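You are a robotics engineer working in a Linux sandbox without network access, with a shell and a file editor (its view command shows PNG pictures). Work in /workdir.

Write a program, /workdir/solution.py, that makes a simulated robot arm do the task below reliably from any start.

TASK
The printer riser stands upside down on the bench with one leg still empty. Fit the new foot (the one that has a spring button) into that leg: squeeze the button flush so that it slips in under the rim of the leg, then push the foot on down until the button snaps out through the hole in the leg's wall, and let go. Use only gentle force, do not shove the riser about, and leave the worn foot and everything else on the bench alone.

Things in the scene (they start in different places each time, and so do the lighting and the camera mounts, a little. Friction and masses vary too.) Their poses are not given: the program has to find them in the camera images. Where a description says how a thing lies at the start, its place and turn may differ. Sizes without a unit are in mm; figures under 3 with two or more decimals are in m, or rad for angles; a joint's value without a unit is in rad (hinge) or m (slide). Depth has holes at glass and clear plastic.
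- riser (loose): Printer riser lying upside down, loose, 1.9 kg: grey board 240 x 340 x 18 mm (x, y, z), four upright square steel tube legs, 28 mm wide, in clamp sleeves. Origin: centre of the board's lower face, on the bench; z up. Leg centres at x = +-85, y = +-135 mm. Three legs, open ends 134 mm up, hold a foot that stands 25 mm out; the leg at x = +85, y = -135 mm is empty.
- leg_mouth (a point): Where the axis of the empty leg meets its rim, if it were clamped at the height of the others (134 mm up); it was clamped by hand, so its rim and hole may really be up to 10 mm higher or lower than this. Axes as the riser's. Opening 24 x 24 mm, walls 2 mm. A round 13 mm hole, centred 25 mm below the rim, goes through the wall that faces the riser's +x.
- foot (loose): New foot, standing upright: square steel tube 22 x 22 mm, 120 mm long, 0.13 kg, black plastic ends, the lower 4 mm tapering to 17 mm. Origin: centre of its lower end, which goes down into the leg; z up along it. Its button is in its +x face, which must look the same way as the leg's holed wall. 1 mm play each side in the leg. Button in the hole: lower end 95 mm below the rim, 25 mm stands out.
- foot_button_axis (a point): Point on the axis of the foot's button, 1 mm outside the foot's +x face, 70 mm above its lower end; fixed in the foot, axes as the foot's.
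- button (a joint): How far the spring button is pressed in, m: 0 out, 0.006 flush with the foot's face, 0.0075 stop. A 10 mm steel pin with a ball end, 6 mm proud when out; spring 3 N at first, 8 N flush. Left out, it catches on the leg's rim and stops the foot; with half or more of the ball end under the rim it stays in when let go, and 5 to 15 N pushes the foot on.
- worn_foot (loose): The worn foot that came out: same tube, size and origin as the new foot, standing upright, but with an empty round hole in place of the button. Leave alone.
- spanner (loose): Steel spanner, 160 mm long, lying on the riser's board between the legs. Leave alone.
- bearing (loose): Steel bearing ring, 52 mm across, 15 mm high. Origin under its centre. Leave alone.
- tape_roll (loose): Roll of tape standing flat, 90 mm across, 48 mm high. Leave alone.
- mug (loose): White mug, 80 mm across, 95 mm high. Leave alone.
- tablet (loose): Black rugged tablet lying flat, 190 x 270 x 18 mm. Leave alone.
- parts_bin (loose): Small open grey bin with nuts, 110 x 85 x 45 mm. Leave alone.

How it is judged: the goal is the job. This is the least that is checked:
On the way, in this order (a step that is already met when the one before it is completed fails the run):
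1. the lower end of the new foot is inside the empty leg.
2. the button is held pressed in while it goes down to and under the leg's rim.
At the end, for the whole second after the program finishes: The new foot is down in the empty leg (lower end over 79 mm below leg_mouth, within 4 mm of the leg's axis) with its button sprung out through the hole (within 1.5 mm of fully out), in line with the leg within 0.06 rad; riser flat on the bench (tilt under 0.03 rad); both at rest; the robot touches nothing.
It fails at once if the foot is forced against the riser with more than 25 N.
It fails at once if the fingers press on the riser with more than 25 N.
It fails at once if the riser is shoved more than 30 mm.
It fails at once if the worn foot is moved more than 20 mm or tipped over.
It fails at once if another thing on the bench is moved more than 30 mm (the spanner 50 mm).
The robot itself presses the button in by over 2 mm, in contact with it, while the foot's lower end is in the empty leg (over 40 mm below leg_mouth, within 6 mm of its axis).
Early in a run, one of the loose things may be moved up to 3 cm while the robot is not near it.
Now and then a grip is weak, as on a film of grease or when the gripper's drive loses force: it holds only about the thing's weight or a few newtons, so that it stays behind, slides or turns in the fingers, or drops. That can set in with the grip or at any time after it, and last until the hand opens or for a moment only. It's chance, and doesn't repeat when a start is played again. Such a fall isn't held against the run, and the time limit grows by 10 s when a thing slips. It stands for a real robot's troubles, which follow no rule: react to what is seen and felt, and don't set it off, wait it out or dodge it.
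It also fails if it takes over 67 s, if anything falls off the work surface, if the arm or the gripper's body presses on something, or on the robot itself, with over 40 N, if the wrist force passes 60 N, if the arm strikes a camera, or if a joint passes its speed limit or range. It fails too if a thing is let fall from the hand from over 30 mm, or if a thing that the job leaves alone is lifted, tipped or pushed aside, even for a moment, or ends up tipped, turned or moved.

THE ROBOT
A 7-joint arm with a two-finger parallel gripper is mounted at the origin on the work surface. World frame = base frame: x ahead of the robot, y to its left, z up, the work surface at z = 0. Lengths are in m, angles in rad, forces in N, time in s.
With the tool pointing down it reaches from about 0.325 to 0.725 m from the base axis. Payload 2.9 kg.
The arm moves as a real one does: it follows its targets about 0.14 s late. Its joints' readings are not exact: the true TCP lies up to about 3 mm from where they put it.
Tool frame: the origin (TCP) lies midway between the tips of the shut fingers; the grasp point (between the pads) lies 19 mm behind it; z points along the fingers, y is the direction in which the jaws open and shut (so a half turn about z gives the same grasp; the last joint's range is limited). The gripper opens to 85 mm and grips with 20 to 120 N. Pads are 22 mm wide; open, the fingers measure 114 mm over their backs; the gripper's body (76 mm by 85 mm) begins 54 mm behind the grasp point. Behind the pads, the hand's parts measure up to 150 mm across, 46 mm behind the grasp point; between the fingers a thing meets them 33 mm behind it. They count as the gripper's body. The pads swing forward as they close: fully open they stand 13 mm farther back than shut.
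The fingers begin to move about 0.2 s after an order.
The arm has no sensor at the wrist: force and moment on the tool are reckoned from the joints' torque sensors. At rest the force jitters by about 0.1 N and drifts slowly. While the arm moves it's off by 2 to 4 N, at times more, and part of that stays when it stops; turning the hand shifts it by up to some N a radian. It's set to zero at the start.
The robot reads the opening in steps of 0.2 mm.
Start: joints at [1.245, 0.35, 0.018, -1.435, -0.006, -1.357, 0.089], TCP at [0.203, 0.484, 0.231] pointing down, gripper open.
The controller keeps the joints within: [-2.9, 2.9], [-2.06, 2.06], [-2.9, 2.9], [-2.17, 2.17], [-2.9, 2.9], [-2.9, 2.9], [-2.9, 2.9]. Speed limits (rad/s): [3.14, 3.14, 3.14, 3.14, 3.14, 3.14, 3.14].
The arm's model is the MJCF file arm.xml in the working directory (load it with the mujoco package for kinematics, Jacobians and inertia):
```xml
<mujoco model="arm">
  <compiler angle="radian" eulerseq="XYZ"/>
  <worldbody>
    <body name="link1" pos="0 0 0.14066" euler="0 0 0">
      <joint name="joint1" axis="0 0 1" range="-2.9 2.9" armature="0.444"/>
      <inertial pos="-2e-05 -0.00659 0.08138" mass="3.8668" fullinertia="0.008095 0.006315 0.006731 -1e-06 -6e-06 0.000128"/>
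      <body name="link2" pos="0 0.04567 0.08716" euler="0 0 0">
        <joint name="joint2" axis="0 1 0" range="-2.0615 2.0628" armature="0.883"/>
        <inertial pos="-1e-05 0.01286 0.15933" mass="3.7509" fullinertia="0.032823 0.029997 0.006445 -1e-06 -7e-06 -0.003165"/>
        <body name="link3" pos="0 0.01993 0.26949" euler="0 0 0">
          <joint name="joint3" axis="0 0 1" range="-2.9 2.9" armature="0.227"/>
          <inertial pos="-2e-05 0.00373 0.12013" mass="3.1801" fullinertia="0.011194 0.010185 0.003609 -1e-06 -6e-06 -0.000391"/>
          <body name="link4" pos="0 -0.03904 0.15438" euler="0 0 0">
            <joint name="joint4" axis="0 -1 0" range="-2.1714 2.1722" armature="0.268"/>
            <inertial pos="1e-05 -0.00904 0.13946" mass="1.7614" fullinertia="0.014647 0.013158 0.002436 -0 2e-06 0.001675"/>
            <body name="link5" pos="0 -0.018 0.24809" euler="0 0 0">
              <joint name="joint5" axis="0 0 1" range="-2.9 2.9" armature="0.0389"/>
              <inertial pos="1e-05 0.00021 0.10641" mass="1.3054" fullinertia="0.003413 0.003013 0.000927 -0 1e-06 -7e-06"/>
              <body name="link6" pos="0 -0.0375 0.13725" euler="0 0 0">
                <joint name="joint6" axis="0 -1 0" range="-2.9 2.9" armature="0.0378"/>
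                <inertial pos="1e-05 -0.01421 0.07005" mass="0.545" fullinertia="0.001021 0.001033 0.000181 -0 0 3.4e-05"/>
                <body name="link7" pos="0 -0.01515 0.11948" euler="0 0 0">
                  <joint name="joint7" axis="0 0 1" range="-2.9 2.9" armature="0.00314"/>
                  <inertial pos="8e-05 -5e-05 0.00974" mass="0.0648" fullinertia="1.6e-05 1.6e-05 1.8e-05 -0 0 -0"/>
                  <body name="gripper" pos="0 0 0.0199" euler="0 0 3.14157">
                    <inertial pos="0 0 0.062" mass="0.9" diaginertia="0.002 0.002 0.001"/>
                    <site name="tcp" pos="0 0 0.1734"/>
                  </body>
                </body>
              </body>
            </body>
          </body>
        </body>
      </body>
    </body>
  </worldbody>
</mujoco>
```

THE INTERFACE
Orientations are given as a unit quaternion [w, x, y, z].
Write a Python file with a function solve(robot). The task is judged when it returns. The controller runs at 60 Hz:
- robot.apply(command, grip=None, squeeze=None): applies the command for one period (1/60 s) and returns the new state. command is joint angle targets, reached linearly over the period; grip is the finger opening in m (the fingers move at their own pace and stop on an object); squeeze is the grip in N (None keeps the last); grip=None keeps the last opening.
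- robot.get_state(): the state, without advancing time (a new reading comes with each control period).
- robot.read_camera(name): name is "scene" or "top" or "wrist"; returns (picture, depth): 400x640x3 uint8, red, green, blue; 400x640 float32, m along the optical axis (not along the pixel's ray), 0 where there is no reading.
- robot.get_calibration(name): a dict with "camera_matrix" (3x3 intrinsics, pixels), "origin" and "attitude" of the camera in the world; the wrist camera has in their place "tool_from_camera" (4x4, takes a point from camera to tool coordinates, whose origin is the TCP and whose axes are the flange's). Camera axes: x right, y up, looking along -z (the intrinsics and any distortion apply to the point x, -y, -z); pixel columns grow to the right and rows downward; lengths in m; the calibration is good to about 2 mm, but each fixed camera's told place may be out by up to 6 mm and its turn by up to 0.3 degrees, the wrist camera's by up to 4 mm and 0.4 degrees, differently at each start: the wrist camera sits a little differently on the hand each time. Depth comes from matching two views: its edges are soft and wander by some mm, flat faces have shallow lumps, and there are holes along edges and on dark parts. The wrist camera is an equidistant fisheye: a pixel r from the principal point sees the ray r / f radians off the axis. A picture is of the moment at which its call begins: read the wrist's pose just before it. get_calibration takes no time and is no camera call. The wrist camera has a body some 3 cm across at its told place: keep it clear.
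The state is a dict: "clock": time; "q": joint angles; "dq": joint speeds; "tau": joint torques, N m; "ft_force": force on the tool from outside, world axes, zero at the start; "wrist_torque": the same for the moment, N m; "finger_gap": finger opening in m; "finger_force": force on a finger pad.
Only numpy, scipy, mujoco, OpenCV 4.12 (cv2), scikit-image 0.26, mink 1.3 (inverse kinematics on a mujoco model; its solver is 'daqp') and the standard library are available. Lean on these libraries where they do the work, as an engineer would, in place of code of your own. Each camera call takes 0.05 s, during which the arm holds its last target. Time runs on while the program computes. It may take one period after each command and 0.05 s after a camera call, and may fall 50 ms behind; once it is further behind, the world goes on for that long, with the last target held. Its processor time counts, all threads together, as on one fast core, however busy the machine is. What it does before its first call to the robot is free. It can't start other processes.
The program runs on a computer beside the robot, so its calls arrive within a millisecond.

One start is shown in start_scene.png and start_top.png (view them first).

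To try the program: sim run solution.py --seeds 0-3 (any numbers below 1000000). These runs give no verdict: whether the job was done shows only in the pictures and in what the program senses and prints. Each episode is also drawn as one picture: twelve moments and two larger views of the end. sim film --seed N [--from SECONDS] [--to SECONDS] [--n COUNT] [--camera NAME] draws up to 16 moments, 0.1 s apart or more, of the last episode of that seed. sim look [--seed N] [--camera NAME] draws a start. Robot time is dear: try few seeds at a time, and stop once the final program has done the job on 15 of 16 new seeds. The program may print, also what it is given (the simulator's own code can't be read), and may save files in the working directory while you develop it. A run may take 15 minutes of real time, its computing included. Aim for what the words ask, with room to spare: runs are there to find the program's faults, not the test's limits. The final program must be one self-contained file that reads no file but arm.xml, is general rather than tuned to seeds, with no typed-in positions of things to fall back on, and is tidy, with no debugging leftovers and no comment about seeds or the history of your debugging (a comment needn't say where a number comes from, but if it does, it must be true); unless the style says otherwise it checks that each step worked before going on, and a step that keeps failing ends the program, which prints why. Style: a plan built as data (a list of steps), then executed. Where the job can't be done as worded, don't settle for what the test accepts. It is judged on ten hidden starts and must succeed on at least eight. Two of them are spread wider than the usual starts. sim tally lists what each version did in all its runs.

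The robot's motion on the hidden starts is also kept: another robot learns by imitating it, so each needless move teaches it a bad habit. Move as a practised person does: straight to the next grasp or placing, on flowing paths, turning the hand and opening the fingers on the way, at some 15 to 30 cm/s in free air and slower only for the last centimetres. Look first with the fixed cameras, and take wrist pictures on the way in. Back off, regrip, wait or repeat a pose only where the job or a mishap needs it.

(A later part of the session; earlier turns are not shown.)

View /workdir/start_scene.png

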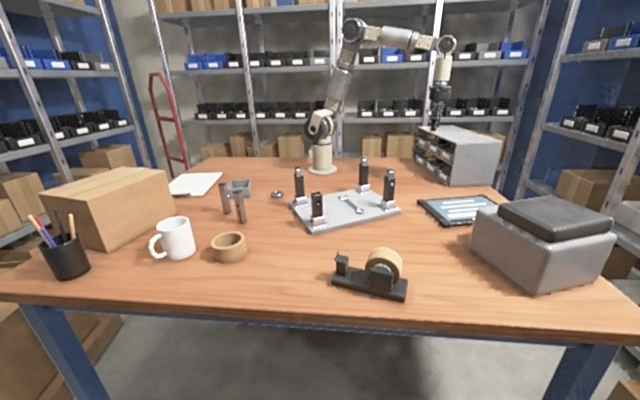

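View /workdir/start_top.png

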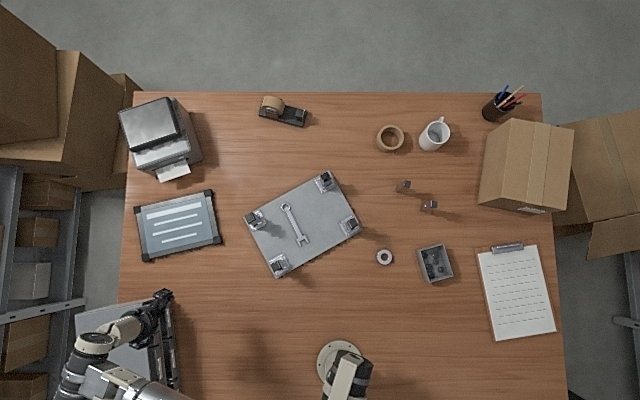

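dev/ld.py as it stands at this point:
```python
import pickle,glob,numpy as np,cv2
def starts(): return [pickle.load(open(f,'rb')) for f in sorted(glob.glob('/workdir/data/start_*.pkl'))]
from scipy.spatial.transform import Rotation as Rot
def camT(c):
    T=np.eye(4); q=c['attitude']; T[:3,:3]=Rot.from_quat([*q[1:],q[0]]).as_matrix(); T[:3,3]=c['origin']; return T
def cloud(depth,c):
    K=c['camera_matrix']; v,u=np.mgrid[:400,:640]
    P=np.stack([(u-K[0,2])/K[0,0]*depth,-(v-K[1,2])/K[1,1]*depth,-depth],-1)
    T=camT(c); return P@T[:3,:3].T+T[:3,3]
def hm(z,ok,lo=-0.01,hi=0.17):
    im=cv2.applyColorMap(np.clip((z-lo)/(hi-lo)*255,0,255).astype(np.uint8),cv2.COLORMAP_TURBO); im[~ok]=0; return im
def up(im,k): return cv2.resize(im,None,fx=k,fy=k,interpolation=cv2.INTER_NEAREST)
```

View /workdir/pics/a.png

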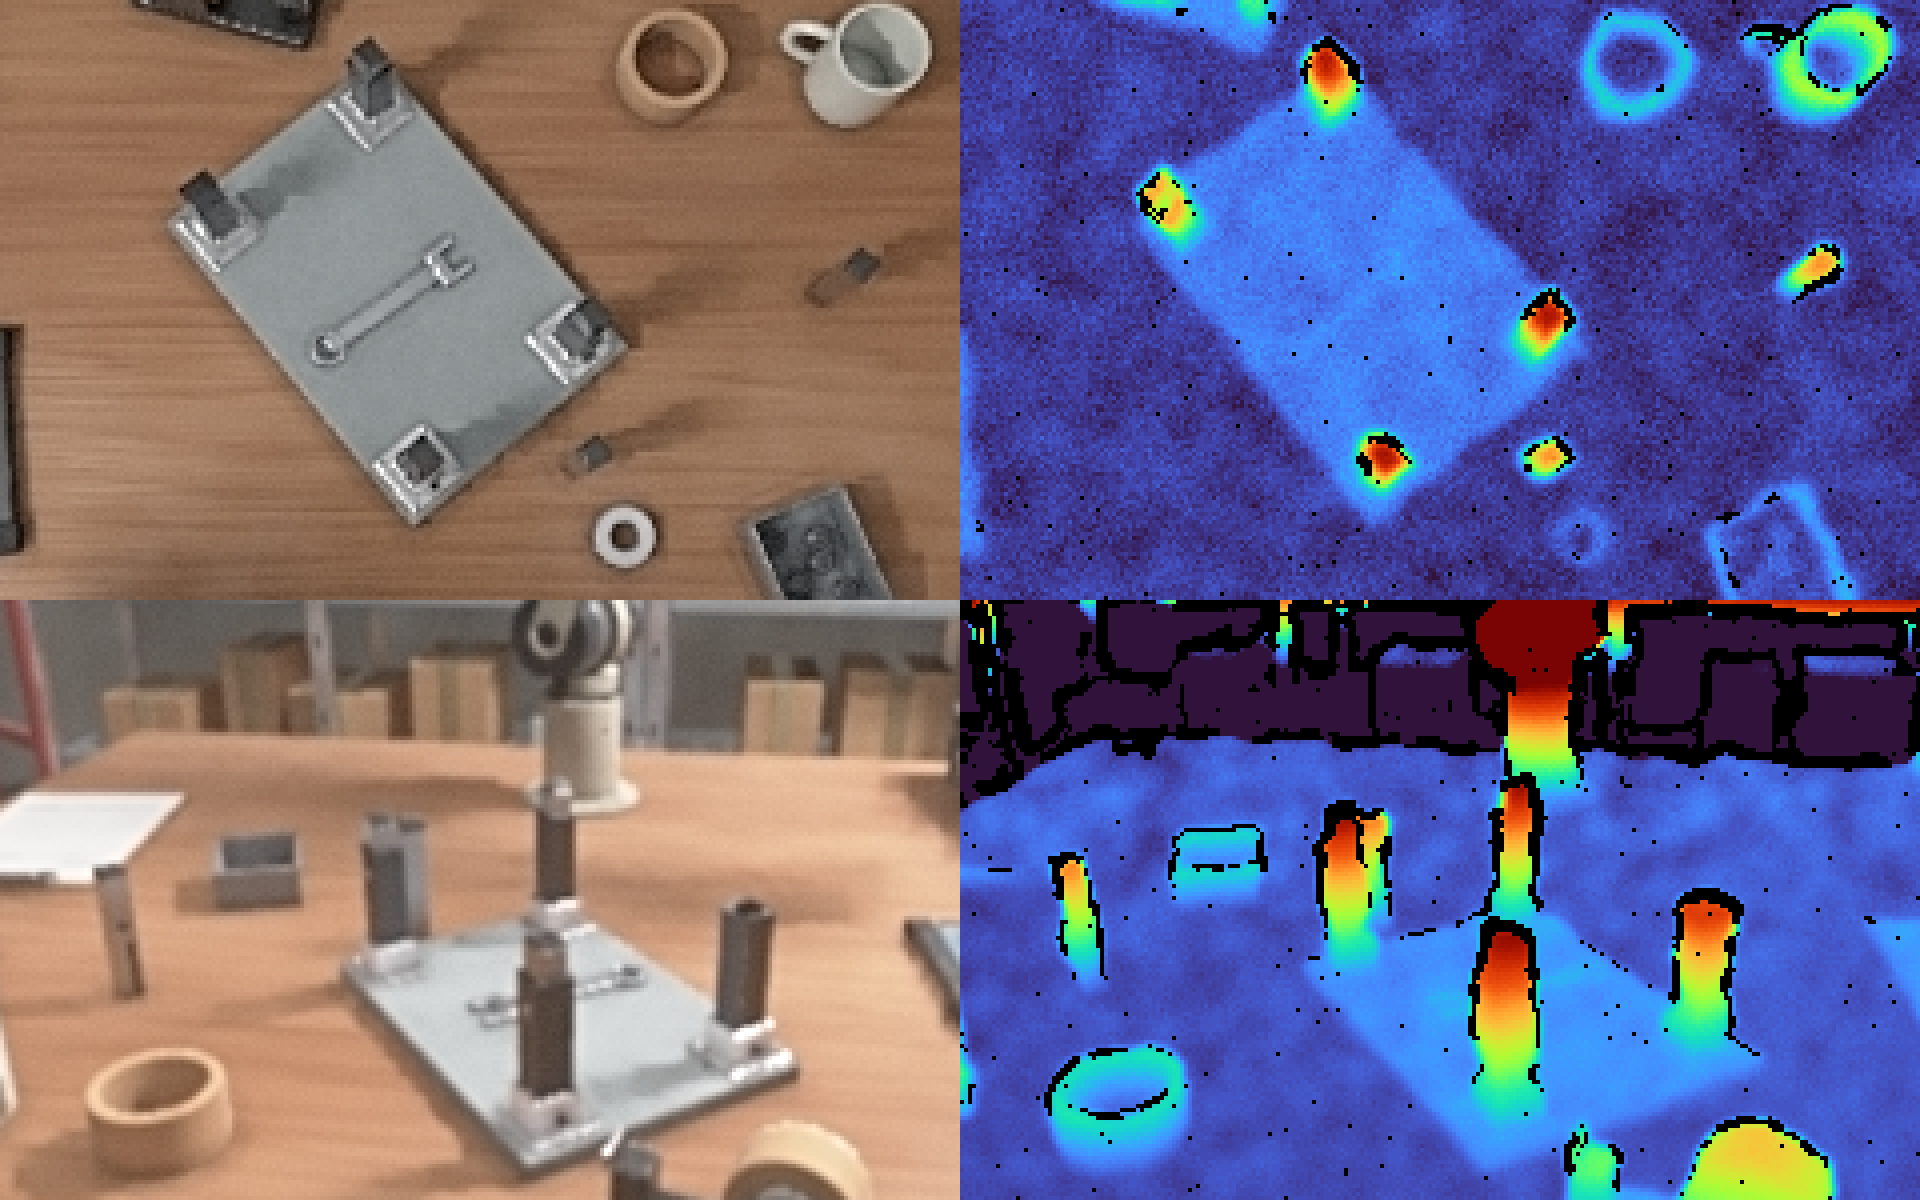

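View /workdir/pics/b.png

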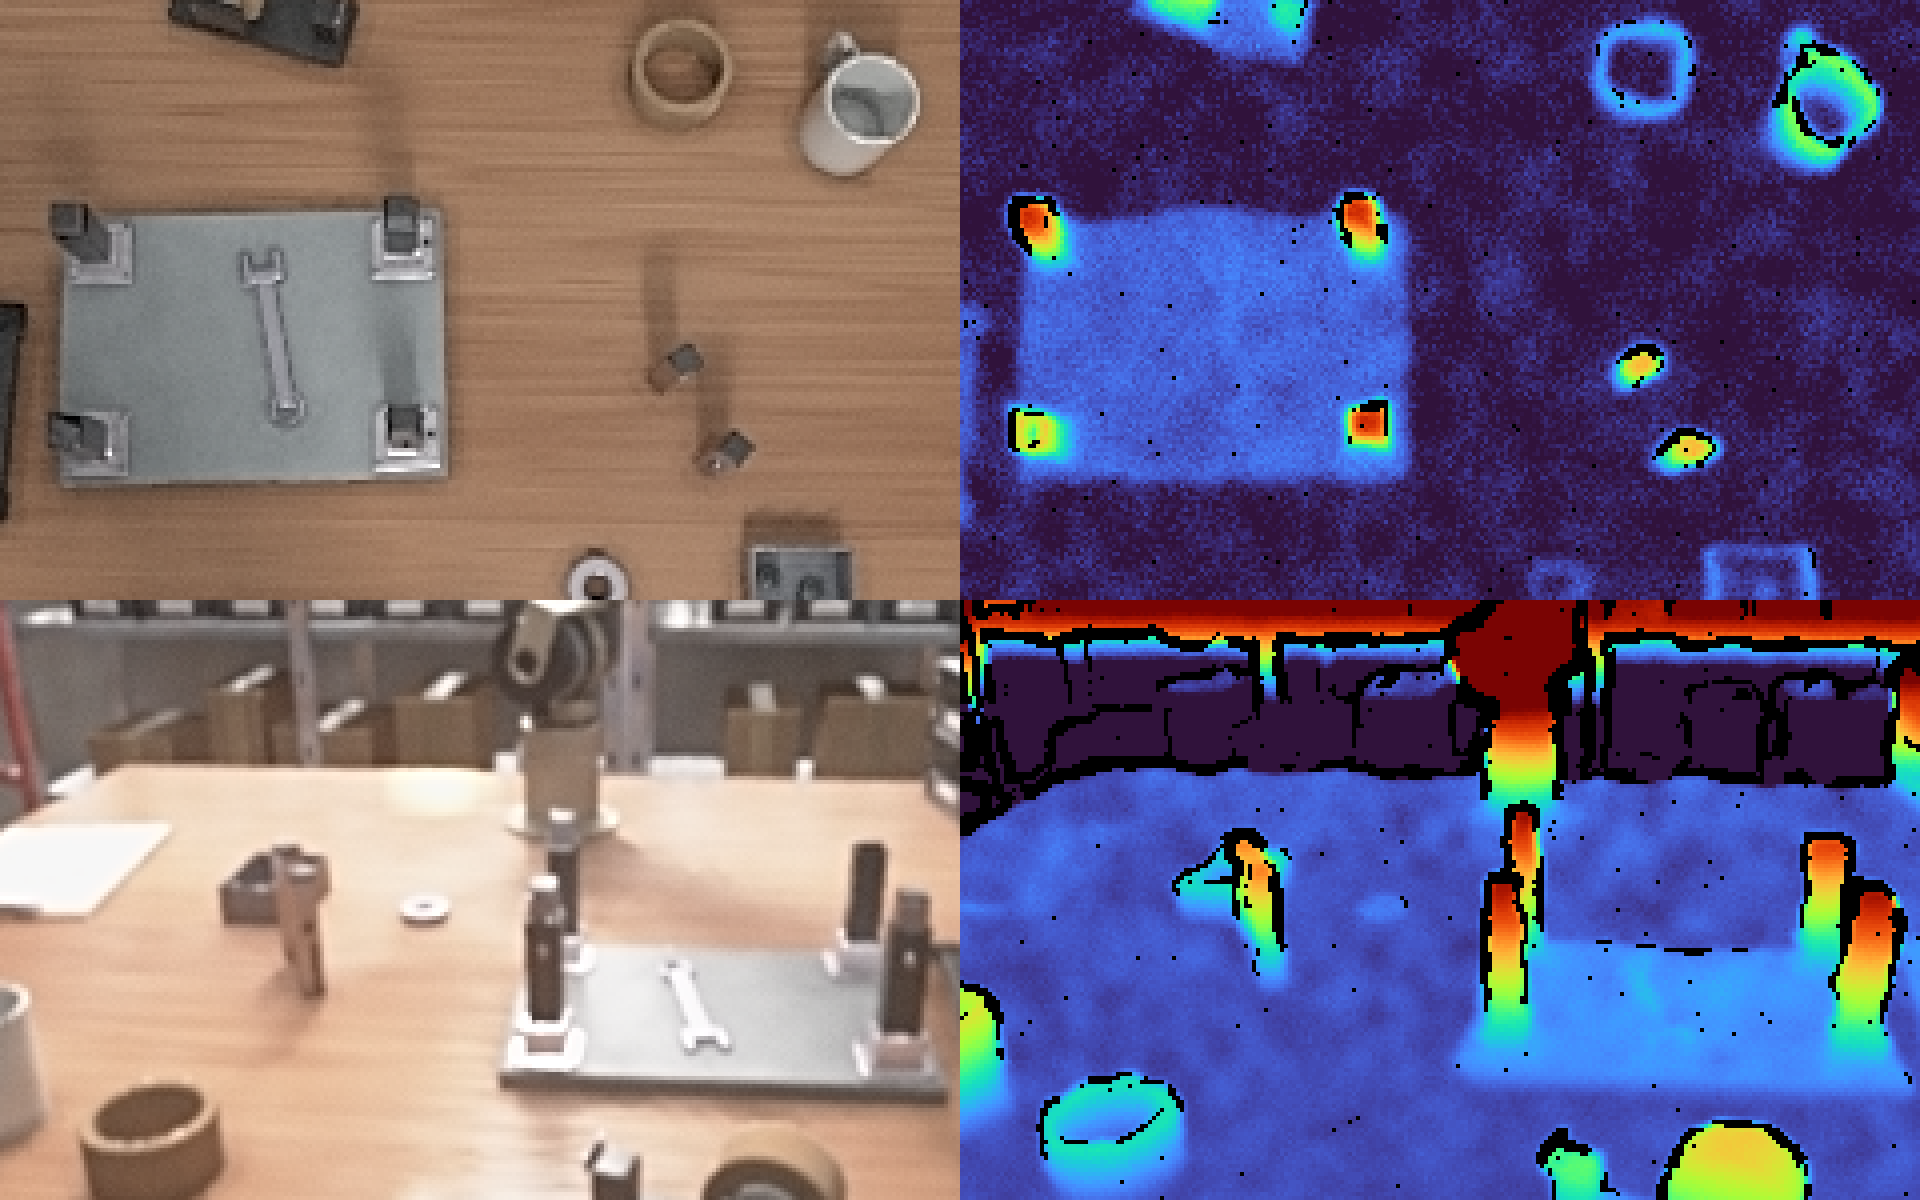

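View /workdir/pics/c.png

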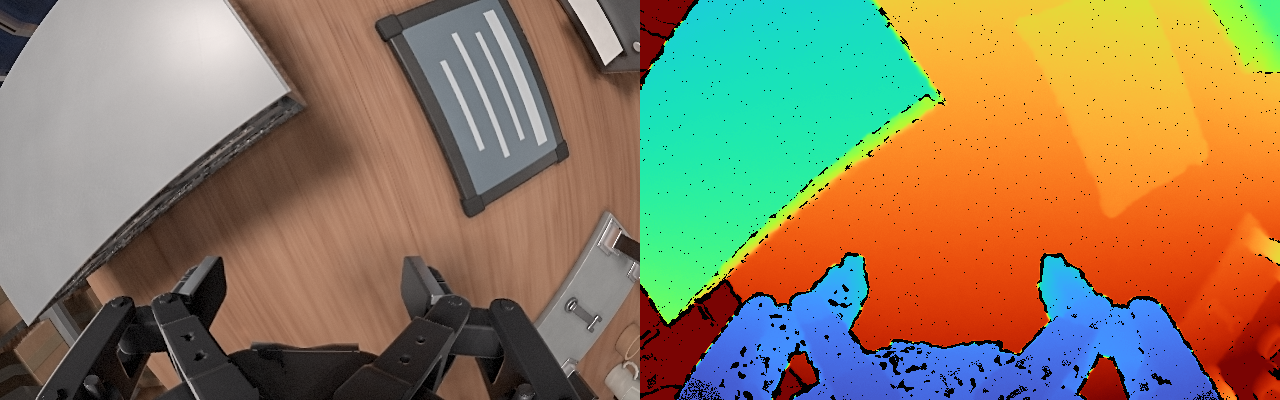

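```bash
cd /workdir/dev; cat > t1.py <<'E'
from ld import *
from scipy import ndimage as ndi
S=starts()
ims=[]
for s in S:
    d=s['top'][1]; P=cloud(d,s['top_cal']); ok=d>0
    r=np.hypot(P[...,0],P[...,1])
    m=ok&(abs(P[...,2])<0.02)&(r<0.9)&(P[...,0]>0.1)
    Q=P[m][::7]; A=np.c_[Q[:,:2],np.ones(len(Q))]; k=np.ones(len(Q),bool)
    for t in (.01,.006,.005):
        c=np.linalg.lstsq(A[k],Q[k,2],rcond=None)[0]; k=abs(A@c-Q[:,2])<t
    z=P[...,2]-(P[...,0]*c[0]+P[...,1]*c[1]+c[2]); z[~ok]=0
    print('plane',c.round(4))
    lab,n=ndi.label(ndi.binary_closing((z>0.07)&(r<0.9)&(P[...,0]>0.15)))
    for i in range(1,n+1):
        mm=(lab==i)&ok&(z>0.07)
        if 5<mm.sum()<400:
            h=np.percentile(z[mm],92); t=mm&(z>h-0.012)
            p=P[t].mean(0); print('   ',mm.sum(),t.sum(),p[:2].round(3),round(h,3),'r',np.hypot(*p[:2]).round(3),'ext',np.ptp(P[mm][:,:2],axis=0).round(3))
E
python t1.py
```

```text
plane [-0.0016 -0.0003  0.0011]
    134 67 [0.863 0.223] 0.097 r 0.892 ext [0.027 0.055]
    63 63 [ 0.8   -0.385] 0.082 r 0.888 ext [0.049 0.051]
    134 35 [0.75  0.072] 0.152 r 0.753 ext [0.05  0.037]
    66 66 [ 0.755 -0.336] 0.081 r 0.827 ext [0.043 0.055]
    101 42 [0.648 0.202] 0.113 r 0.679 ext [0.049 0.035]
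    60 26 [ 0.591 -0.321] 0.118 r 0.673 ext [0.029 0.039]
    101 25 [ 0.545 -0.098] 0.157 r 0.553 ext [0.038 0.031]
    82 26 [0.438 0.028] 0.157 r 0.439 ext [0.035 0.035]
    49 19 [ 0.44  -0.101] 0.118 r 0.452 ext [0.023 0.029]
    13 5 [0.161 0.554] 0.125 r 0.577 ext [0.026 0.014]
plane [-0.0004 -0.0046  0.0078]
    191 103 [0.859 0.218] 0.099 r 0.886 ext [0.037 0.07 ]
    51 51 [ 0.761 -0.349] 0.079 r 0.838 ext [0.05  0.042]
    117 34 [0.705 0.088] 0.155 r 0.711 ext [0.038 0.038]
    43 43 [ 0.708 -0.306] 0.079 r 0.772 ext [0.042 0.044]
    33 13 [0.609 0.229] 0.097 r 0.651 ext [0.02  0.025]
    57 20 [ 0.608 -0.299] 0.114 r 0.678 ext [0.025 0.038]
    28 17 [0.591 0.21 ] 0.097 r 0.628 ext [0.018 0.02 ]
    98 34 [ 0.507 -0.084] 0.157 r 0.514 ext [0.034 0.035]
    71 24 [ 0.476 -0.366] 0.117 r 0.601 ext [0.026 0.032]
    93 39 [0.395 0.039] 0.157 r 0.397 ext [0.039 0.039]
plane [ 0.0019 -0.0006 -0.0007]
    110 56 [0.864 0.224] 0.097 r 0.893 ext [0.027 0.055]
    60 60 [ 0.717 -0.399] 0.079 r 0.821 ext [0.068 0.036]
    92 28 [0.67  0.192] 0.155 r 0.697 ext [0.027 0.039]
    55 55 [ 0.684 -0.34 ] 0.08 r 0.763 ext [0.058 0.038]
    91 48 [0.612 0.351] 0.11 r 0.705 ext [0.033 0.04 ]
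    57 20 [ 0.525 -0.292] 0.117 r 0.601 ext [0.016 0.028]
    51 21 [ 0.496 -0.202] 0.118 r 0.536 ext [0.022 0.034]
    60 25 [0.416 0.094] 0.158 r 0.426 ext [0.026 0.033]
    84 27 [0.357 0.245] 0.156 r 0.433 ext [0.032 0.03 ]
plane [-0.0018  0.0032 -0.0018]
    175 99 [0.855 0.234] 0.101 r 0.886 ext [0.038 0.067]
    144 34 [0.794 0.047] 0.155 r 0.796 ext [0.062 0.038]
    64 64 [ 0.719 -0.418] 0.079 r 0.832 ext [0.055 0.041]
    101 27 [ 0.688 -0.078] 0.153 r 0.692 ext [0.036 0.031]
    57 57 [ 0.688 -0.362] 0.08 r 0.777 ext [0.05  0.049]
    123 38 [0.589 0.221] 0.156 r 0.629 ext [0.049 0.041]
    65 28 [ 0.527 -0.211] 0.115 r 0.567 ext [0.034 0.029]
    50 19 [ 0.533 -0.274] 0.115 r 0.599 ext [0.019 0.031]
    62 55 [0.486 0.089] 0.085 r 0.494 ext [0.04  0.043]
plane [-0.0023 -0.001  -0.0061]
    191 119 [0.857 0.219] 0.1 r 0.885 ext [0.041 0.065]
    62 62 [ 0.775 -0.356] 0.079 r 0.853 ext [0.058 0.054]
    49 49 [ 0.724 -0.314] 0.08 r 0.789 ext [0.051 0.04 ]
    101 26 [0.632 0.067] 0.154 r 0.635 ext [0.047 0.03 ]
    105 32 [0.625 0.33 ] 0.153 r 0.707 ext [0.036 0.024]
    48 21 [ 0.515 -0.164] 0.117 r 0.541 ext [0.02  0.031]
    78 27 [0.463 0.057] 0.155 r 0.466 ext [0.03 0.03]
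    92 44 [0.457 0.332] 0.108 r 0.565 ext [0.032 0.03 ]
    56 22 [ 0.449 -0.203] 0.116 r 0.493 ext [0.019 0.031]
plane [-0.0015 -0.0008 -0.0043]
    176 98 [0.859 0.221] 0.1 r 0.887 ext [0.038 0.062]
    62 61 [ 0.764 -0.398] 0.082 r 0.861 ext [0.062 0.039]
    49 49 [ 0.72  -0.346] 0.08 r 0.799 ext [0.048 0.041]
    124 25 [0.592 0.185] 0.156 r 0.62 ext [0.038 0.039]
    55 22 [ 0.582 -0.222] 0.117 r 0.623 ext [0.023 0.034]
    16 13 [ 0.587 -0.097] 0.092 r 0.595 ext [0.014 0.012]
    45 16 [ 0.564 -0.079] 0.096 r 0.57 ext [0.029 0.031]
    66 25 [ 0.524 -0.429] 0.117 r 0.677 ext [0.021 0.036]
    75 24 [0.423 0.204] 0.159 r 0.47 ext [0.034 0.029]
    107 38 [ 0.4   -0.065] 0.156 r 0.405 ext [0.035 0.032]
plane [ 0.     -0.0059  0.0075]
    221 123 [0.855 0.223] 0.102 r 0.883 ext [0.037 0.072]
    69 69 [ 0.765 -0.385] 0.08 r 0.856 ext [0.051 0.057]
    36 36 [ 0.723 -0.335] 0.079 r 0.797 ext [0.046 0.038]
    109 26 [0.599 0.287] 0.155 r 0.665 ext [0.038 0.044]
    58 22 [ 0.547 -0.264] 0.114 r 0.608 ext [0.028 0.028]
    21 14 [0.524 0.032] 0.098 r 0.525 ext [0.011 0.026]
    40 20 [ 0.512 -0.181] 0.113 r 0.543 ext [0.021 0.02 ]
    24 17 [0.501 0.037] 0.097 r 0.503 ext [0.012 0.03 ]
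    135 29 [0.442 0.341] 0.154 r 0.558 ext [0.035 0.052]
    65 26 [0.353 0.094] 0.157 r 0.366 ext [0.031 0.024]
    7 3 [0.162 0.552] 0.118 r 0.575 ext [0.016 0.016]
plane [ 0.0023 -0.0025  0.0069]
    192 111 [0.853 0.225] 0.101 r 0.882 ext [0.041 0.064]
    136 31 [0.721 0.046] 0.154 r 0.723 ext [0.042 0.034]
    71 71 [ 0.743 -0.402] 0.082 r 0.844 ext [0.054 0.042]
    12 12 [ 0.758 -0.362] 0.078 r 0.84 ext [0.008 0.016]
    64 64 [ 0.702 -0.35 ] 0.081 r 0.785 ext [0.053 0.042]
    125 38 [0.652 0.198] 0.152 r 0.681 ext [0.051 0.037]
    36 14 [ 0.532 -0.201] 0.113 r 0.569 ext [0.021 0.021]
    58 27 [ 0.506 -0.254] 0.114 r 0.566 ext [0.028 0.028]
    24 12 [ 0.494 -0.084] 0.096 r 0.501 ext [0.022 0.03 ]
    20 14 [ 0.479 -0.063] 0.089 r 0.483 ext [0.021 0.021]
    89 34 [0.412 0.08 ] 0.156 r 0.42 ext [0.033 0.036]
    337 120 [0.185 0.676] 0.203 r 0.701 ext [0.059 0.169]
plane [-0.001  -0.0011  0.0034]
    202 118 [0.858 0.217] 0.099 r 0.885 ext [0.043 0.069]
    127 34 [0.709 0.172] 0.154 r 0.729 ext [0.041 0.042]
    58 58 [ 0.71  -0.391] 0.078 r 0.81 ext [0.063 0.048]
    53 53 [ 0.668 -0.344] 0.079 r 0.751 ext [0.055 0.041]
    113 30 [0.626 0.023] 0.155 r 0.627 ext [0.041 0.034]
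    90 29 [0.475 0.302] 0.156 r 0.563 ext [0.036 0.029]
    51 23 [ 0.498 -0.4  ] 0.116 r 0.639 ext [0.024 0.031]
    35 18 [ 0.484 -0.224] 0.119 r 0.533 ext [0.021 0.02 ]
    13 10 [0.398 0.172] 0.091 r 0.434 ext [0.019 0.014]
    6 6 [0.392 0.145] 0.086 r 0.418 ext [0.01  0.003]
    6 2 [0.226 0.569] 0.138 r 0.612 ext [0.007 0.04 ]
plane [ 0.0002 -0.0015 -0.0059]
    136 71 [0.864 0.224] 0.1 r 0.892 ext [0.029 0.06 ]
    66 64 [ 0.786 -0.37 ] 0.082 r 0.868 ext [0.065 0.054]
    35 35 [ 0.735 -0.324] 0.079 r 0.803 ext [0.045 0.038]
    96 46 [0.644 0.258] 0.11 r 0.694 ext [0.039 0.03 ]
    99 30 [0.621 0.085] 0.158 r 0.626 ext [0.032 0.031]
    43 22 [ 0.611 -0.232] 0.117 r 0.654 ext [0.028 0.024]
    62 22 [ 0.517 -0.32 ] 0.117 r 0.608 ext [0.027 0.036]
    77 35 [0.37  0.289] 0.155 r 0.47 ext [0.029 0.029]
    94 32 [0.354 0.117] 0.154 r 0.373 ext [0.036 0.036]
    11 2 [0.175 0.478] 0.332 r 0.509 ext [0.019 0.032]
plane [-0.0022  0.0029  0.0003]
    158 80 [0.86  0.224] 0.098 r 0.889 ext [0.033 0.059]
    56 56 [ 0.711 -0.352] 0.079 r 0.793 ext [0.049 0.045]
    77 23 [0.681 0.072] 0.154 r 0.685 ext [0.027 0.031]
    46 46 [ 0.674 -0.301] 0.077 r 0.738 ext [0.052 0.035]
    115 27 [0.555 0.3  ] 0.155 r 0.631 ext [0.037 0.041]
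    44 21 [ 0.579 -0.291] 0.115 r 0.648 ext [0.025 0.022]
    78 21 [ 0.532 -0.006] 0.156 r 0.532 ext [0.027 0.033]
    48 19 [ 0.524 -0.21 ] 0.115 r 0.565 ext [0.021 0.03 ]
    59 35 [0.402 0.226] 0.094 r 0.462 ext [0.03  0.038]
plane [-0.0039 -0.0021  0.0053]
    187 105 [0.854 0.222] 0.098 r 0.883 ext [0.04  0.068]
    84 81 [ 0.758 -0.38 ] 0.083 r 0.848 ext [0.059 0.058]
    41 41 [ 0.708 -0.337] 0.08 r 0.784 ext [0.047 0.04 ]
    80 23 [0.585 0.053] 0.153 r 0.588 ext [0.035 0.027]
    61 22 [ 0.578 -0.172] 0.117 r 0.603 ext [0.031 0.03 ]
    126 30 [0.569 0.318] 0.156 r 0.652 ext [0.037 0.031]
    53 23 [ 0.491 -0.37 ] 0.117 r 0.615 ext [0.023 0.029]
    82 25 [0.416 0.042] 0.154 r 0.418 ext [0.034 0.03 ]
    79 38 [0.4   0.314] 0.1 r 0.508 ext [0.029 0.034]
```

```bash
cd /workdir/dev; cat > base.py <<'E'
import itertools, pickle, time
import numpy as np, mujoco, mink, cv2
from scipy import ndimage as ndi
from scipy.spatial.transform import Rotation as Rot
DT=1/60
def tool_R(yaw):
    c,s=np.cos(yaw),np.sin(yaw); return np.array([[c,s,0],[s,-c,0],[0,0,-1.]])
class Kin:
    def __init__(s):
        s.m=mujoco.MjModel.from_xml_path('/workdir/arm.xml'); s.d=mujoco.MjData(s.m)
        s.c=mink.Configuration(s.m)
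        s.t=mink.FrameTask('tcp','site',1.0,0.3,lm_damping=1e-3)
        s.p=mink.PostureTask(s.m,cost=[0,0,.003,0,.003,0,0]); s.p.set_target(np.zeros(7))
        s.lim=[mink.ConfigurationLimit(s.m,min_distance_from_limits=0.03)]
    def fk(s,q):
        s.d.qpos[:]=q; mujoco.mj_kinematics(s.m,s.d); T=np.eye(4); T[:3,:3]=s.d.site_xmat[0].reshape(3,3); T[:3,3]=s.d.site_xpos[0]; return T
    def ik(s,q,p,R,n=2):
        s.c.update(q); s.t.set_target(mink.SE3.from_rotation_and_translation(mink.SO3.from_matrix(R),p))
        for _ in range(n): s.c.integrate_inplace(mink.solve_ik(s.c,[s.t,s.p],1.0,'daqp',1e-8,limits=s.lim),1.0)
        return s.c.q
def survey(d,cal):
    K=cal['camera_matrix']; v,u=np.mgrid[:400,:640]; q=cal['attitude']
    P=np.stack([(u-K[0,2])/K[0,0]*d,-(v-K[1,2])/K[1,1]*d,-d],-1)@Rot.from_quat([*q[1:],q[0]]).as_matrix().T+cal['origin']
    ok=d>0; r=np.hypot(P[...,0],P[...,1])
    m=ok&(abs(P[...,2])<0.02)&(r<0.9)&(P[...,0]>0.1)
    Q=P[m][::7]; A=np.c_[Q[:,:2],np.ones(len(Q))]; k=np.ones(len(Q),bool)
    for t in (.01,.006,.005):
        c=np.linalg.lstsq(A[k],Q[k,2],rcond=None)[0]; k=abs(A@c-Q[:,2])<t
    z=P[...,2]-(P[...,0]*c[0]+P[...,1]*c[1]+c[2]); z[~ok]=0
    lab,n=ndi.label(ndi.binary_closing((z>0.07)&(r<0.9)&(P[...,0]>0.15))); posts=[]
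    for i in range(1,n+1):
        mm=(lab==i)&ok&(z>0.07)
        if 15<mm.sum()<250:
            h=np.percentile(z[mm],92); t=mm&(z>h-0.012); posts.append((*P[t].mean(0)[:2],h))
    posts=np.array(posts); L=np.array([[85,135],[-85,135],[-85,-135]])*1e-3; best=None
    for tri in itertools.permutations(posts[abs(posts[:,2]-.156)<.015,:2],3):
        a=L@[1,1j]; b=np.array(tri)@[1,1j]; w=np.vdot(a-a.mean(),b-b.mean()); w/=abs(w); o=b.mean()-w*a.mean(); e=abs(o+w*a-b).max()
        if best is None or e<best[0]: best=(e,o,w)
    e,o,w=best; leg=o+w*(.085-.135j)
    loc=(posts[:,:2]@[1,1j]-o)/w
    feet=posts[(abs(posts[:,2]-.116)<.009)&((abs(loc.real)>.12)|(abs(loc.imag)>.17))&(posts[:,1]<.45)][:,:2]
    return np.array([leg.real,leg.imag]),np.angle(w),feet
class Arm:
    def __init__(s,robot):
        s.r=robot; s.k=Kin(); s.st=robot.get_state(); s.q=s.st['q'].copy(); T=s.k.fk(s.q)
        s.x=np.r_[T[:3,3],np.arctan2(T[1,0],T[0,0])]; s.log=[]; s.pics=[]; s.cal=robot.get_calibration('wrist')
    def step(s,x,grip=None,sq=None):
        s.x=x; s.q=s.k.ik(s.q,x[:3],tool_R(x[3])); s.st=s.r.apply(s.q,grip,sq); s.log.append(dict(s.st,x=x.copy(),qc=s.q.copy(),T=s.k.fk(s.st['q'])))
    def pic(s,tag=''):
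        st=s.r.get_state(); rgb,d=s.r.read_camera('wrist'); s.pics.append(dict(st=st,T=s.k.fk(st['q']),rgb=rgb,d=d,tag=tag))
    def go(s,x,T,every=0,grip=None,sq=None,tag=''):
        a=s.x.copy(); x=np.array(x,float); n=int(T*60)
        for i in range(1,n+1):
            t=i/n; s.step(a+(x-a)*t**3*(10-15*t+6*t*t),grip,sq)
            if every and i%every==0: s.pic(tag)
    def wait(s,T,**k): s.go(s.x,T,**k)
    def save(s,name,**k): pickle.dump(dict(log=s.log,pics=s.pics,cal=s.cal,**k),open(f'/workdir/data/{name}.pkl','wb'))
E
cat > ex1_.py <<'E'
def solve(robot):
    A=Arm(robot); A.pic('start')
    leg,yaw,feet=survey(robot.read_camera('top')[1],robot.get_calibration('top'))
    print(leg,yaw,feet,A.x)
    m=feet.mean(0); th=np.arctan2(m[1],m[0])
    A.go([m[0]-.06,feet[:,1].min()-.08,.23,0],4.5,every=20,grip=0.045,tag='sweep'); A.wait(.5); A.pic('end')
    f=feet[np.argmin(np.hypot(*feet.T))]
    for y in (0,-1.57):
        A.go([*f,.19,y],1.5); A.wait(.4); A.pic('f19')
        A.go([*f,.14,y],.8); A.wait(.4); A.pic('f14')
        A.go([*f,.19,y],.6)
    A.go([*f,.26,-1.57],.6)
    y=(yaw+np.pi/4)%(np.pi/2)-np.pi/4
    A.go([*leg,.25,y],3,every=30,grip=0.022,tag='toleg'); A.wait(.4); A.pic('leg25')
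    A.go([*leg,.21,y],.8); A.wait(.4); A.pic('leg21')
    A.save(f'ex1_{leg[0]:.3f}',leg=leg,yaw=yaw,feet=feet)
E
cat base.py ex1_.py > ex1.py; cd ..; sim run dev/ex1.py --seeds 0-3; ls data pics
```

```text
seed 0: ran (20.35 s, 0.05 s of it while the program computed)
  peaks (forces smoothed over 0.04 s; joint_speed as a share of its limit): {'wrist_N': 4.47, 'joint_speed': 0.62}
  printed:
    [0.64336905 0.20253961] 2.2596846726873965 [[ 0.59288505 -0.32297271]
     [ 0.44114934 -0.10274824]] [0.20256603 0.48493184 0.23101051 1.17359191]
seed 1: ran (20.35 s, 0.05 s of it while the program computed)
  peaks (forces smoothed over 0.04 s; joint_speed as a share of its limit): {'wrist_N': 4.23, 'joint_speed': 0.62}
  printed:
    [0.47960627 0.09052544] -2.2627979567463106 [[ 0.53229408 -0.27323246]
     [ 0.52760628 -0.21110691]] [0.20256676 0.48493314 0.23100694 1.17359891]
seed 2: ran (20.36 s, 0.06 s of it while the program computed)
  peaks (forces smoothed over 0.04 s; joint_speed as a share of its limit): {'wrist_N': 4.29, 'joint_speed': 0.62}
  printed:
    [0.60672482 0.34723138] 1.9545375284757642 [[ 0.5199839  -0.28990705]
     [ 0.49348309 -0.19953818]] [0.20256491 0.48493714 0.23100848 1.17360547]
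seed 3: ran (20.35 s, 0.05 s of it while the program computed)
  peaks (forces smoothed over 0.04 s; joint_speed as a share of its limit): {'wrist_N': 5.14, 'joint_speed': 0.62}
  printed:
    [0.5954293  0.21732407] 2.2910601109826754 [[ 0.61124158 -0.30090341]
     [ 0.47764458 -0.36852253]] [0.20256512 0.48493416 0.23100832 1.17359356]
seed 0 drawn, picture: /workdir/pics/film_17_0.png
seed 1 drawn, picture: /workdir/pics/film_17_1.png
seed 2 drawn, picture: /workdir/pics/film_17_2.png
seed 3 drawn, picture: /workdir/pics/film_17_3.png
4 run
data:
ex1_0.480.pkl
ex1_0.595.pkl
ex1_0.607.pkl
ex1_0.643.pkl
start_1799217624.136.pkl
start_1799217630.177.pkl
start_1799217631.033.pkl
start_1799217631.470.pkl
start_1799217634.824.pkl
start_1799217639.949.pkl
start_1799217640.652.pkl
start_1799217642.264.pkl
start_1799217644.100.pkl
start_1799217647.579.pkl
start_1799217649.071.pkl
start_1799217649.825.pkl

pics:
a.png
b.png
c.png
film_17_0.png
film_17_1.png
film_17_2.png
film_17_3.png
```

```bash
cd /workdir/dev; python -c "
from ld import *
D=pickle.load(open('../data/ex1_0.480.pkl','rb'))
print([(i,p['tag']) for i,p in enumerate(D['pics'])])
P=D['pics']
ims=[P[i]['rgb'][...,::-1] for i in (6,7,8,9,10,14,15,16,17,18,25,26)]
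cv2.imwrite('../pics/a.png',np.vstack([np.hstack(ims[i*3:i*3+3]) for i in range(4)]))
L=D['log']
for l in L[100:150]: print(round(l['clock'],3),(l['x'][:3]*1e3).round(1),(l['T'][:3,3]*1e3).round(1),l['ft_force'].round(1),l['finger_gap'])
for l in L[270:305:3]: print(round(l['clock'],3),(l['x'][:3]*1e3).round(1),(l['T'][:3,3]*1e3).round(2),l['ft_force'].round(1),l['finger_gap'])
"
```

View /workdir/pics/a.png

```text
[(0, 'start'), (1, 'sweep'), (2, 'sweep'), (3, 'sweep'), (4, 'sweep'), (5, 'sweep'), (6, 'sweep'), (7, 'sweep'), (8, 'sweep'), (9, 'sweep'), (10, 'sweep'), (11, 'sweep'), (12, 'sweep'), (13, 'sweep'), (14, 'end'), (15, 'f19'), (16, 'f14'), (17, 'f19'), (18, 'f14'), (19, 'toleg'), (20, 'toleg'), (21, 'toleg'), (22, 'toleg'), (23, 'toleg'), (24, 'toleg'), (25, 'leg25'), (26, 'leg21')]
2.083 [275.7 255.5 230.7] [269.  280.6 231.6] [-1.4  1.3 -1. ] 0.044946
2.1 [277.4 250.4 230.7] [270.7 275.8 231.6] [-1.1  0.3 -0.6] 0.044946
2.117 [279.  245.3 230.7] [272.3 271.  231.6] [-0.7 -1.9 -0.7] 0.044946
2.133 [280.7 240.  230.7] [273.8 266.4 231.7] [-5.3 -1.8  0.4] 0.044946
2.15 [282.4 234.8 230.7] [275.9 262.5 231.6] [ 0.1  0.6 -0.5] 0.044946
2.167 [284.  229.5 230.7] [277.6 258.8 231.5] [ 1.2 -1.5 -1.2] 0.044946
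2.183 [285.7 224.2 230.7] [278.7 255.5 231.4] [-1.5 -0.5 -0.6] 0.044946
2.2 [287.4 218.9 230.7] [279.6 252.2 231.4] [-0.1  0.1 -1. ] 0.044946
2.217 [289.2 213.5 230.7] [280.5 248.7 231.4] [-1.  -0.1  0.9] 0.044946
2.233 [290.9 208.1 230.7] [281.3 245.2 231.4] [-0.4 -0.4  0. ] 0.044946
2.25 [292.6 202.6 230.7] [282.1 241.6 231.4] [-0.2  2.5 -0.2] 0.044946
2.267 [294.4 197.2 230.7] [282.9 237.8 231.4] [-1.1  0.4 -0.1] 0.044946
2.283 [296.1 191.7 230.7] [283.6 234.  231.4] [-3.2  1.  -0.3] 0.044946
2.3 [297.9 186.1 230.6] [284.5 229.8 231.4] [-5.2  3.8 -0.1] 0.044946
2.317 [299.7 180.6 230.6] [286.4 224.7 231.5] [-3.9  3.   0. ] 0.044946
2.333 [301.4 175.  230.6] [288.6 218.9 231.5] [ 0.5 -0.8  0.3] 0.044946
2.35 [303.2 169.4 230.6] [290.6 213.1 231.5] [-0.2  1.  -0.9] 0.044946
2.367 [305.  163.8 230.6] [292.6 207.3 231.4] [-1.8 -0.2 -0.6] 0.044946
2.383 [306.8 158.1 230.6] [294.6 201.5 231.4] [-2.   1.5 -0.9] 0.044946
2.4 [308.6 152.4 230.6] [296.5 195.6 231.4] [-1.4  0.6 -0.5] 0.044946
2.467 [310.4 146.8 230.6] [304.1 172.8 231.4] [-2.  -0.9 -0.2] 0.044946
2.483 [312.3 141.1 230.6] [306.  167.3 231.4] [-1.6 -0.9  0.7] 0.044946
2.5 [314.1 135.3 230.6] [307.6 162.  231.5] [-0.6 -3.1 -1.4] 0.044946
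2.517 [315.9 129.6 230.6] [308.5 157.5 231.5] [ 0.2 -3.9  0.9] 0.044946
2.533 [317.8 123.8 230.6] [309.1 154.9 231.4] [-0.7 -2.6 -0.3] 0.044946
2.55 [319.6 118.1 230.6] [309.7 152.6 231.2] [-4.6  6.2 -1. ] 0.044946
2.567 [321.4 112.3 230.6] [310.8 148.9 231.2] [ 0.6 -3.4 -0.3] 0.044946
2.583 [323.3 106.5 230.6] [311.5 145.8 231.2] [-3.9  3.8 -1.4] 0.044946
2.6 [325.1 100.7 230.5] [312.5 142.2 231.3] [-2.  -0.2 -1. ] 0.044946
2.617 [327.   94.9 230.5] [313.6 138.5 231.4] [-2.9 -0.8  1.1] 0.044946
2.633 [328.8  89.1 230.5] [315.3 134.9 231.3] [-6.4  6.9 -0.3] 0.044946
2.65 [330.7  83.3 230.5] [317.9 129.8 231.3] [ 2.2  3.4 -1.2] 0.044946
2.667 [332.5  77.5 230.5] [319.6 123.7 231.5] [-2.8 -0.2  1.1] 0.044946
2.683 [334.4  71.7 230.5] [321.3 117.7 231.4] [-2.8 -0.2 -0.1] 0.044946
2.7 [336.3  65.9 230.5] [323.1 111.6 231.3] [-3.1  0.5 -0.7] 0.044946
2.717 [338.1  60.  230.5] [324.9 105.6 231.3] [-2.5  0.4 -1.5] 0.044946
2.733 [340.   54.2 230.5] [326.8  99.5 231.3] [-2.8  0.4 -0.6] 0.044946
2.75 [341.8  48.4 230.5] [328.6  93.4 231.2] [-0.8  0.  -0.4] 0.044946
2.767 [343.7  42.6 230.5] [330.3  87.3 231.2] [-3.2  0.6  0. ] 0.044946
2.783 [345.5  36.8 230.5] [332.   81.3 231.3] [-1.9  1.2 -0.3] 0.044946
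2.85 [347.4  31.  230.5] [337.2  57.3 230.4] [-2.6 -0.7 -0.2] 0.044946
2.867 [349.2  25.2 230.5] [338.3  51.5 230.2] [-2.2 -2.3  0.3] 0.044946
2.883 [351.1  19.4 230.4] [339.3  46.  230. ] [-3.1 -4.8 -1.1] 0.044946
2.9 [352.9  13.6 230.4] [339.9  41.8 230.1] [-3.  -2.9 -0.8] 0.044946
2.917 [354.8   7.9 230.4] [340.2  39.2 230.1] [-2.8 -3.9 -0.3] 0.044946
2.933 [356.6   2.1 230.4] [340.8  36.3 230. ] [-7.3  2.8  0.9] 0.044946
2.95 [358.4  -3.6 230.4] [342.1  32.8 230. ] [-2.9 -3.7  1. ] 0.044946
2.967 [360.2  -9.4 230.4] [343.3  29.8 230. ] [-4.3  3.9 -0.6] 0.044946
2.983 [362.1 -15.1 230.4] [344.7  26.3 230.1] [-5.3 -0.8 -0.2] 0.044946
3.0 [363.9 -20.7 230.4] [346.6  22.8 230.2] [-3.1 -0.1  0.1] 0.044946
5.317 [ 470.  -353.2  230. ] [ 469.36 -353.66  230.02] [-5.3  2.3  1.2] 0.044946
5.367 [ 470.  -353.2  230. ] [ 469.43 -353.73  230.04] [-5.6  2.   1.3] 0.044946
5.417 [ 470.  -353.2  230. ] [ 469.47 -353.76  230.04] [-5.5  1.7  1.4] 0.044946
5.467 [ 470.  -353.2  230. ] [ 469.51 -353.76  230.04] [-5.8  1.5  1.4] 0.044946
5.517 [ 470.  -353.2  230. ] [ 469.49 -353.8   230.04] [-5.7  1.5  1.4] 0.044946
5.567 [ 470.  -353.2  230. ] [ 469.53 -353.75  230.04] [-5.8  1.3  1.4] 0.044946
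5.617 [ 470.  -353.2  230. ] [ 469.67 -353.62  230.01] [-6.6  1.2  1.1] 0.044946
5.667 [ 470.  -353.2  230. ] [ 469.73 -353.56  230.  ] [-6.8  1.1  1.1] 0.044946
5.717 [ 470.  -353.2  230. ] [ 469.72 -353.57  229.99] [-6.8  0.9  1. ] 0.044946
5.767 [ 470.  -353.2  230. ] [ 469.73 -353.56  229.99] [-6.8  0.8  1.2] 0.044946
5.867 [ 470.  -353.2  230. ] [ 469.72 -353.57  229.98] [-6.8  0.7  1.1] 0.044946
5.917 [ 470.  -353.1  230. ] [ 469.74 -353.55  229.97] [-6.9  0.9  1.1] 0.044946
```

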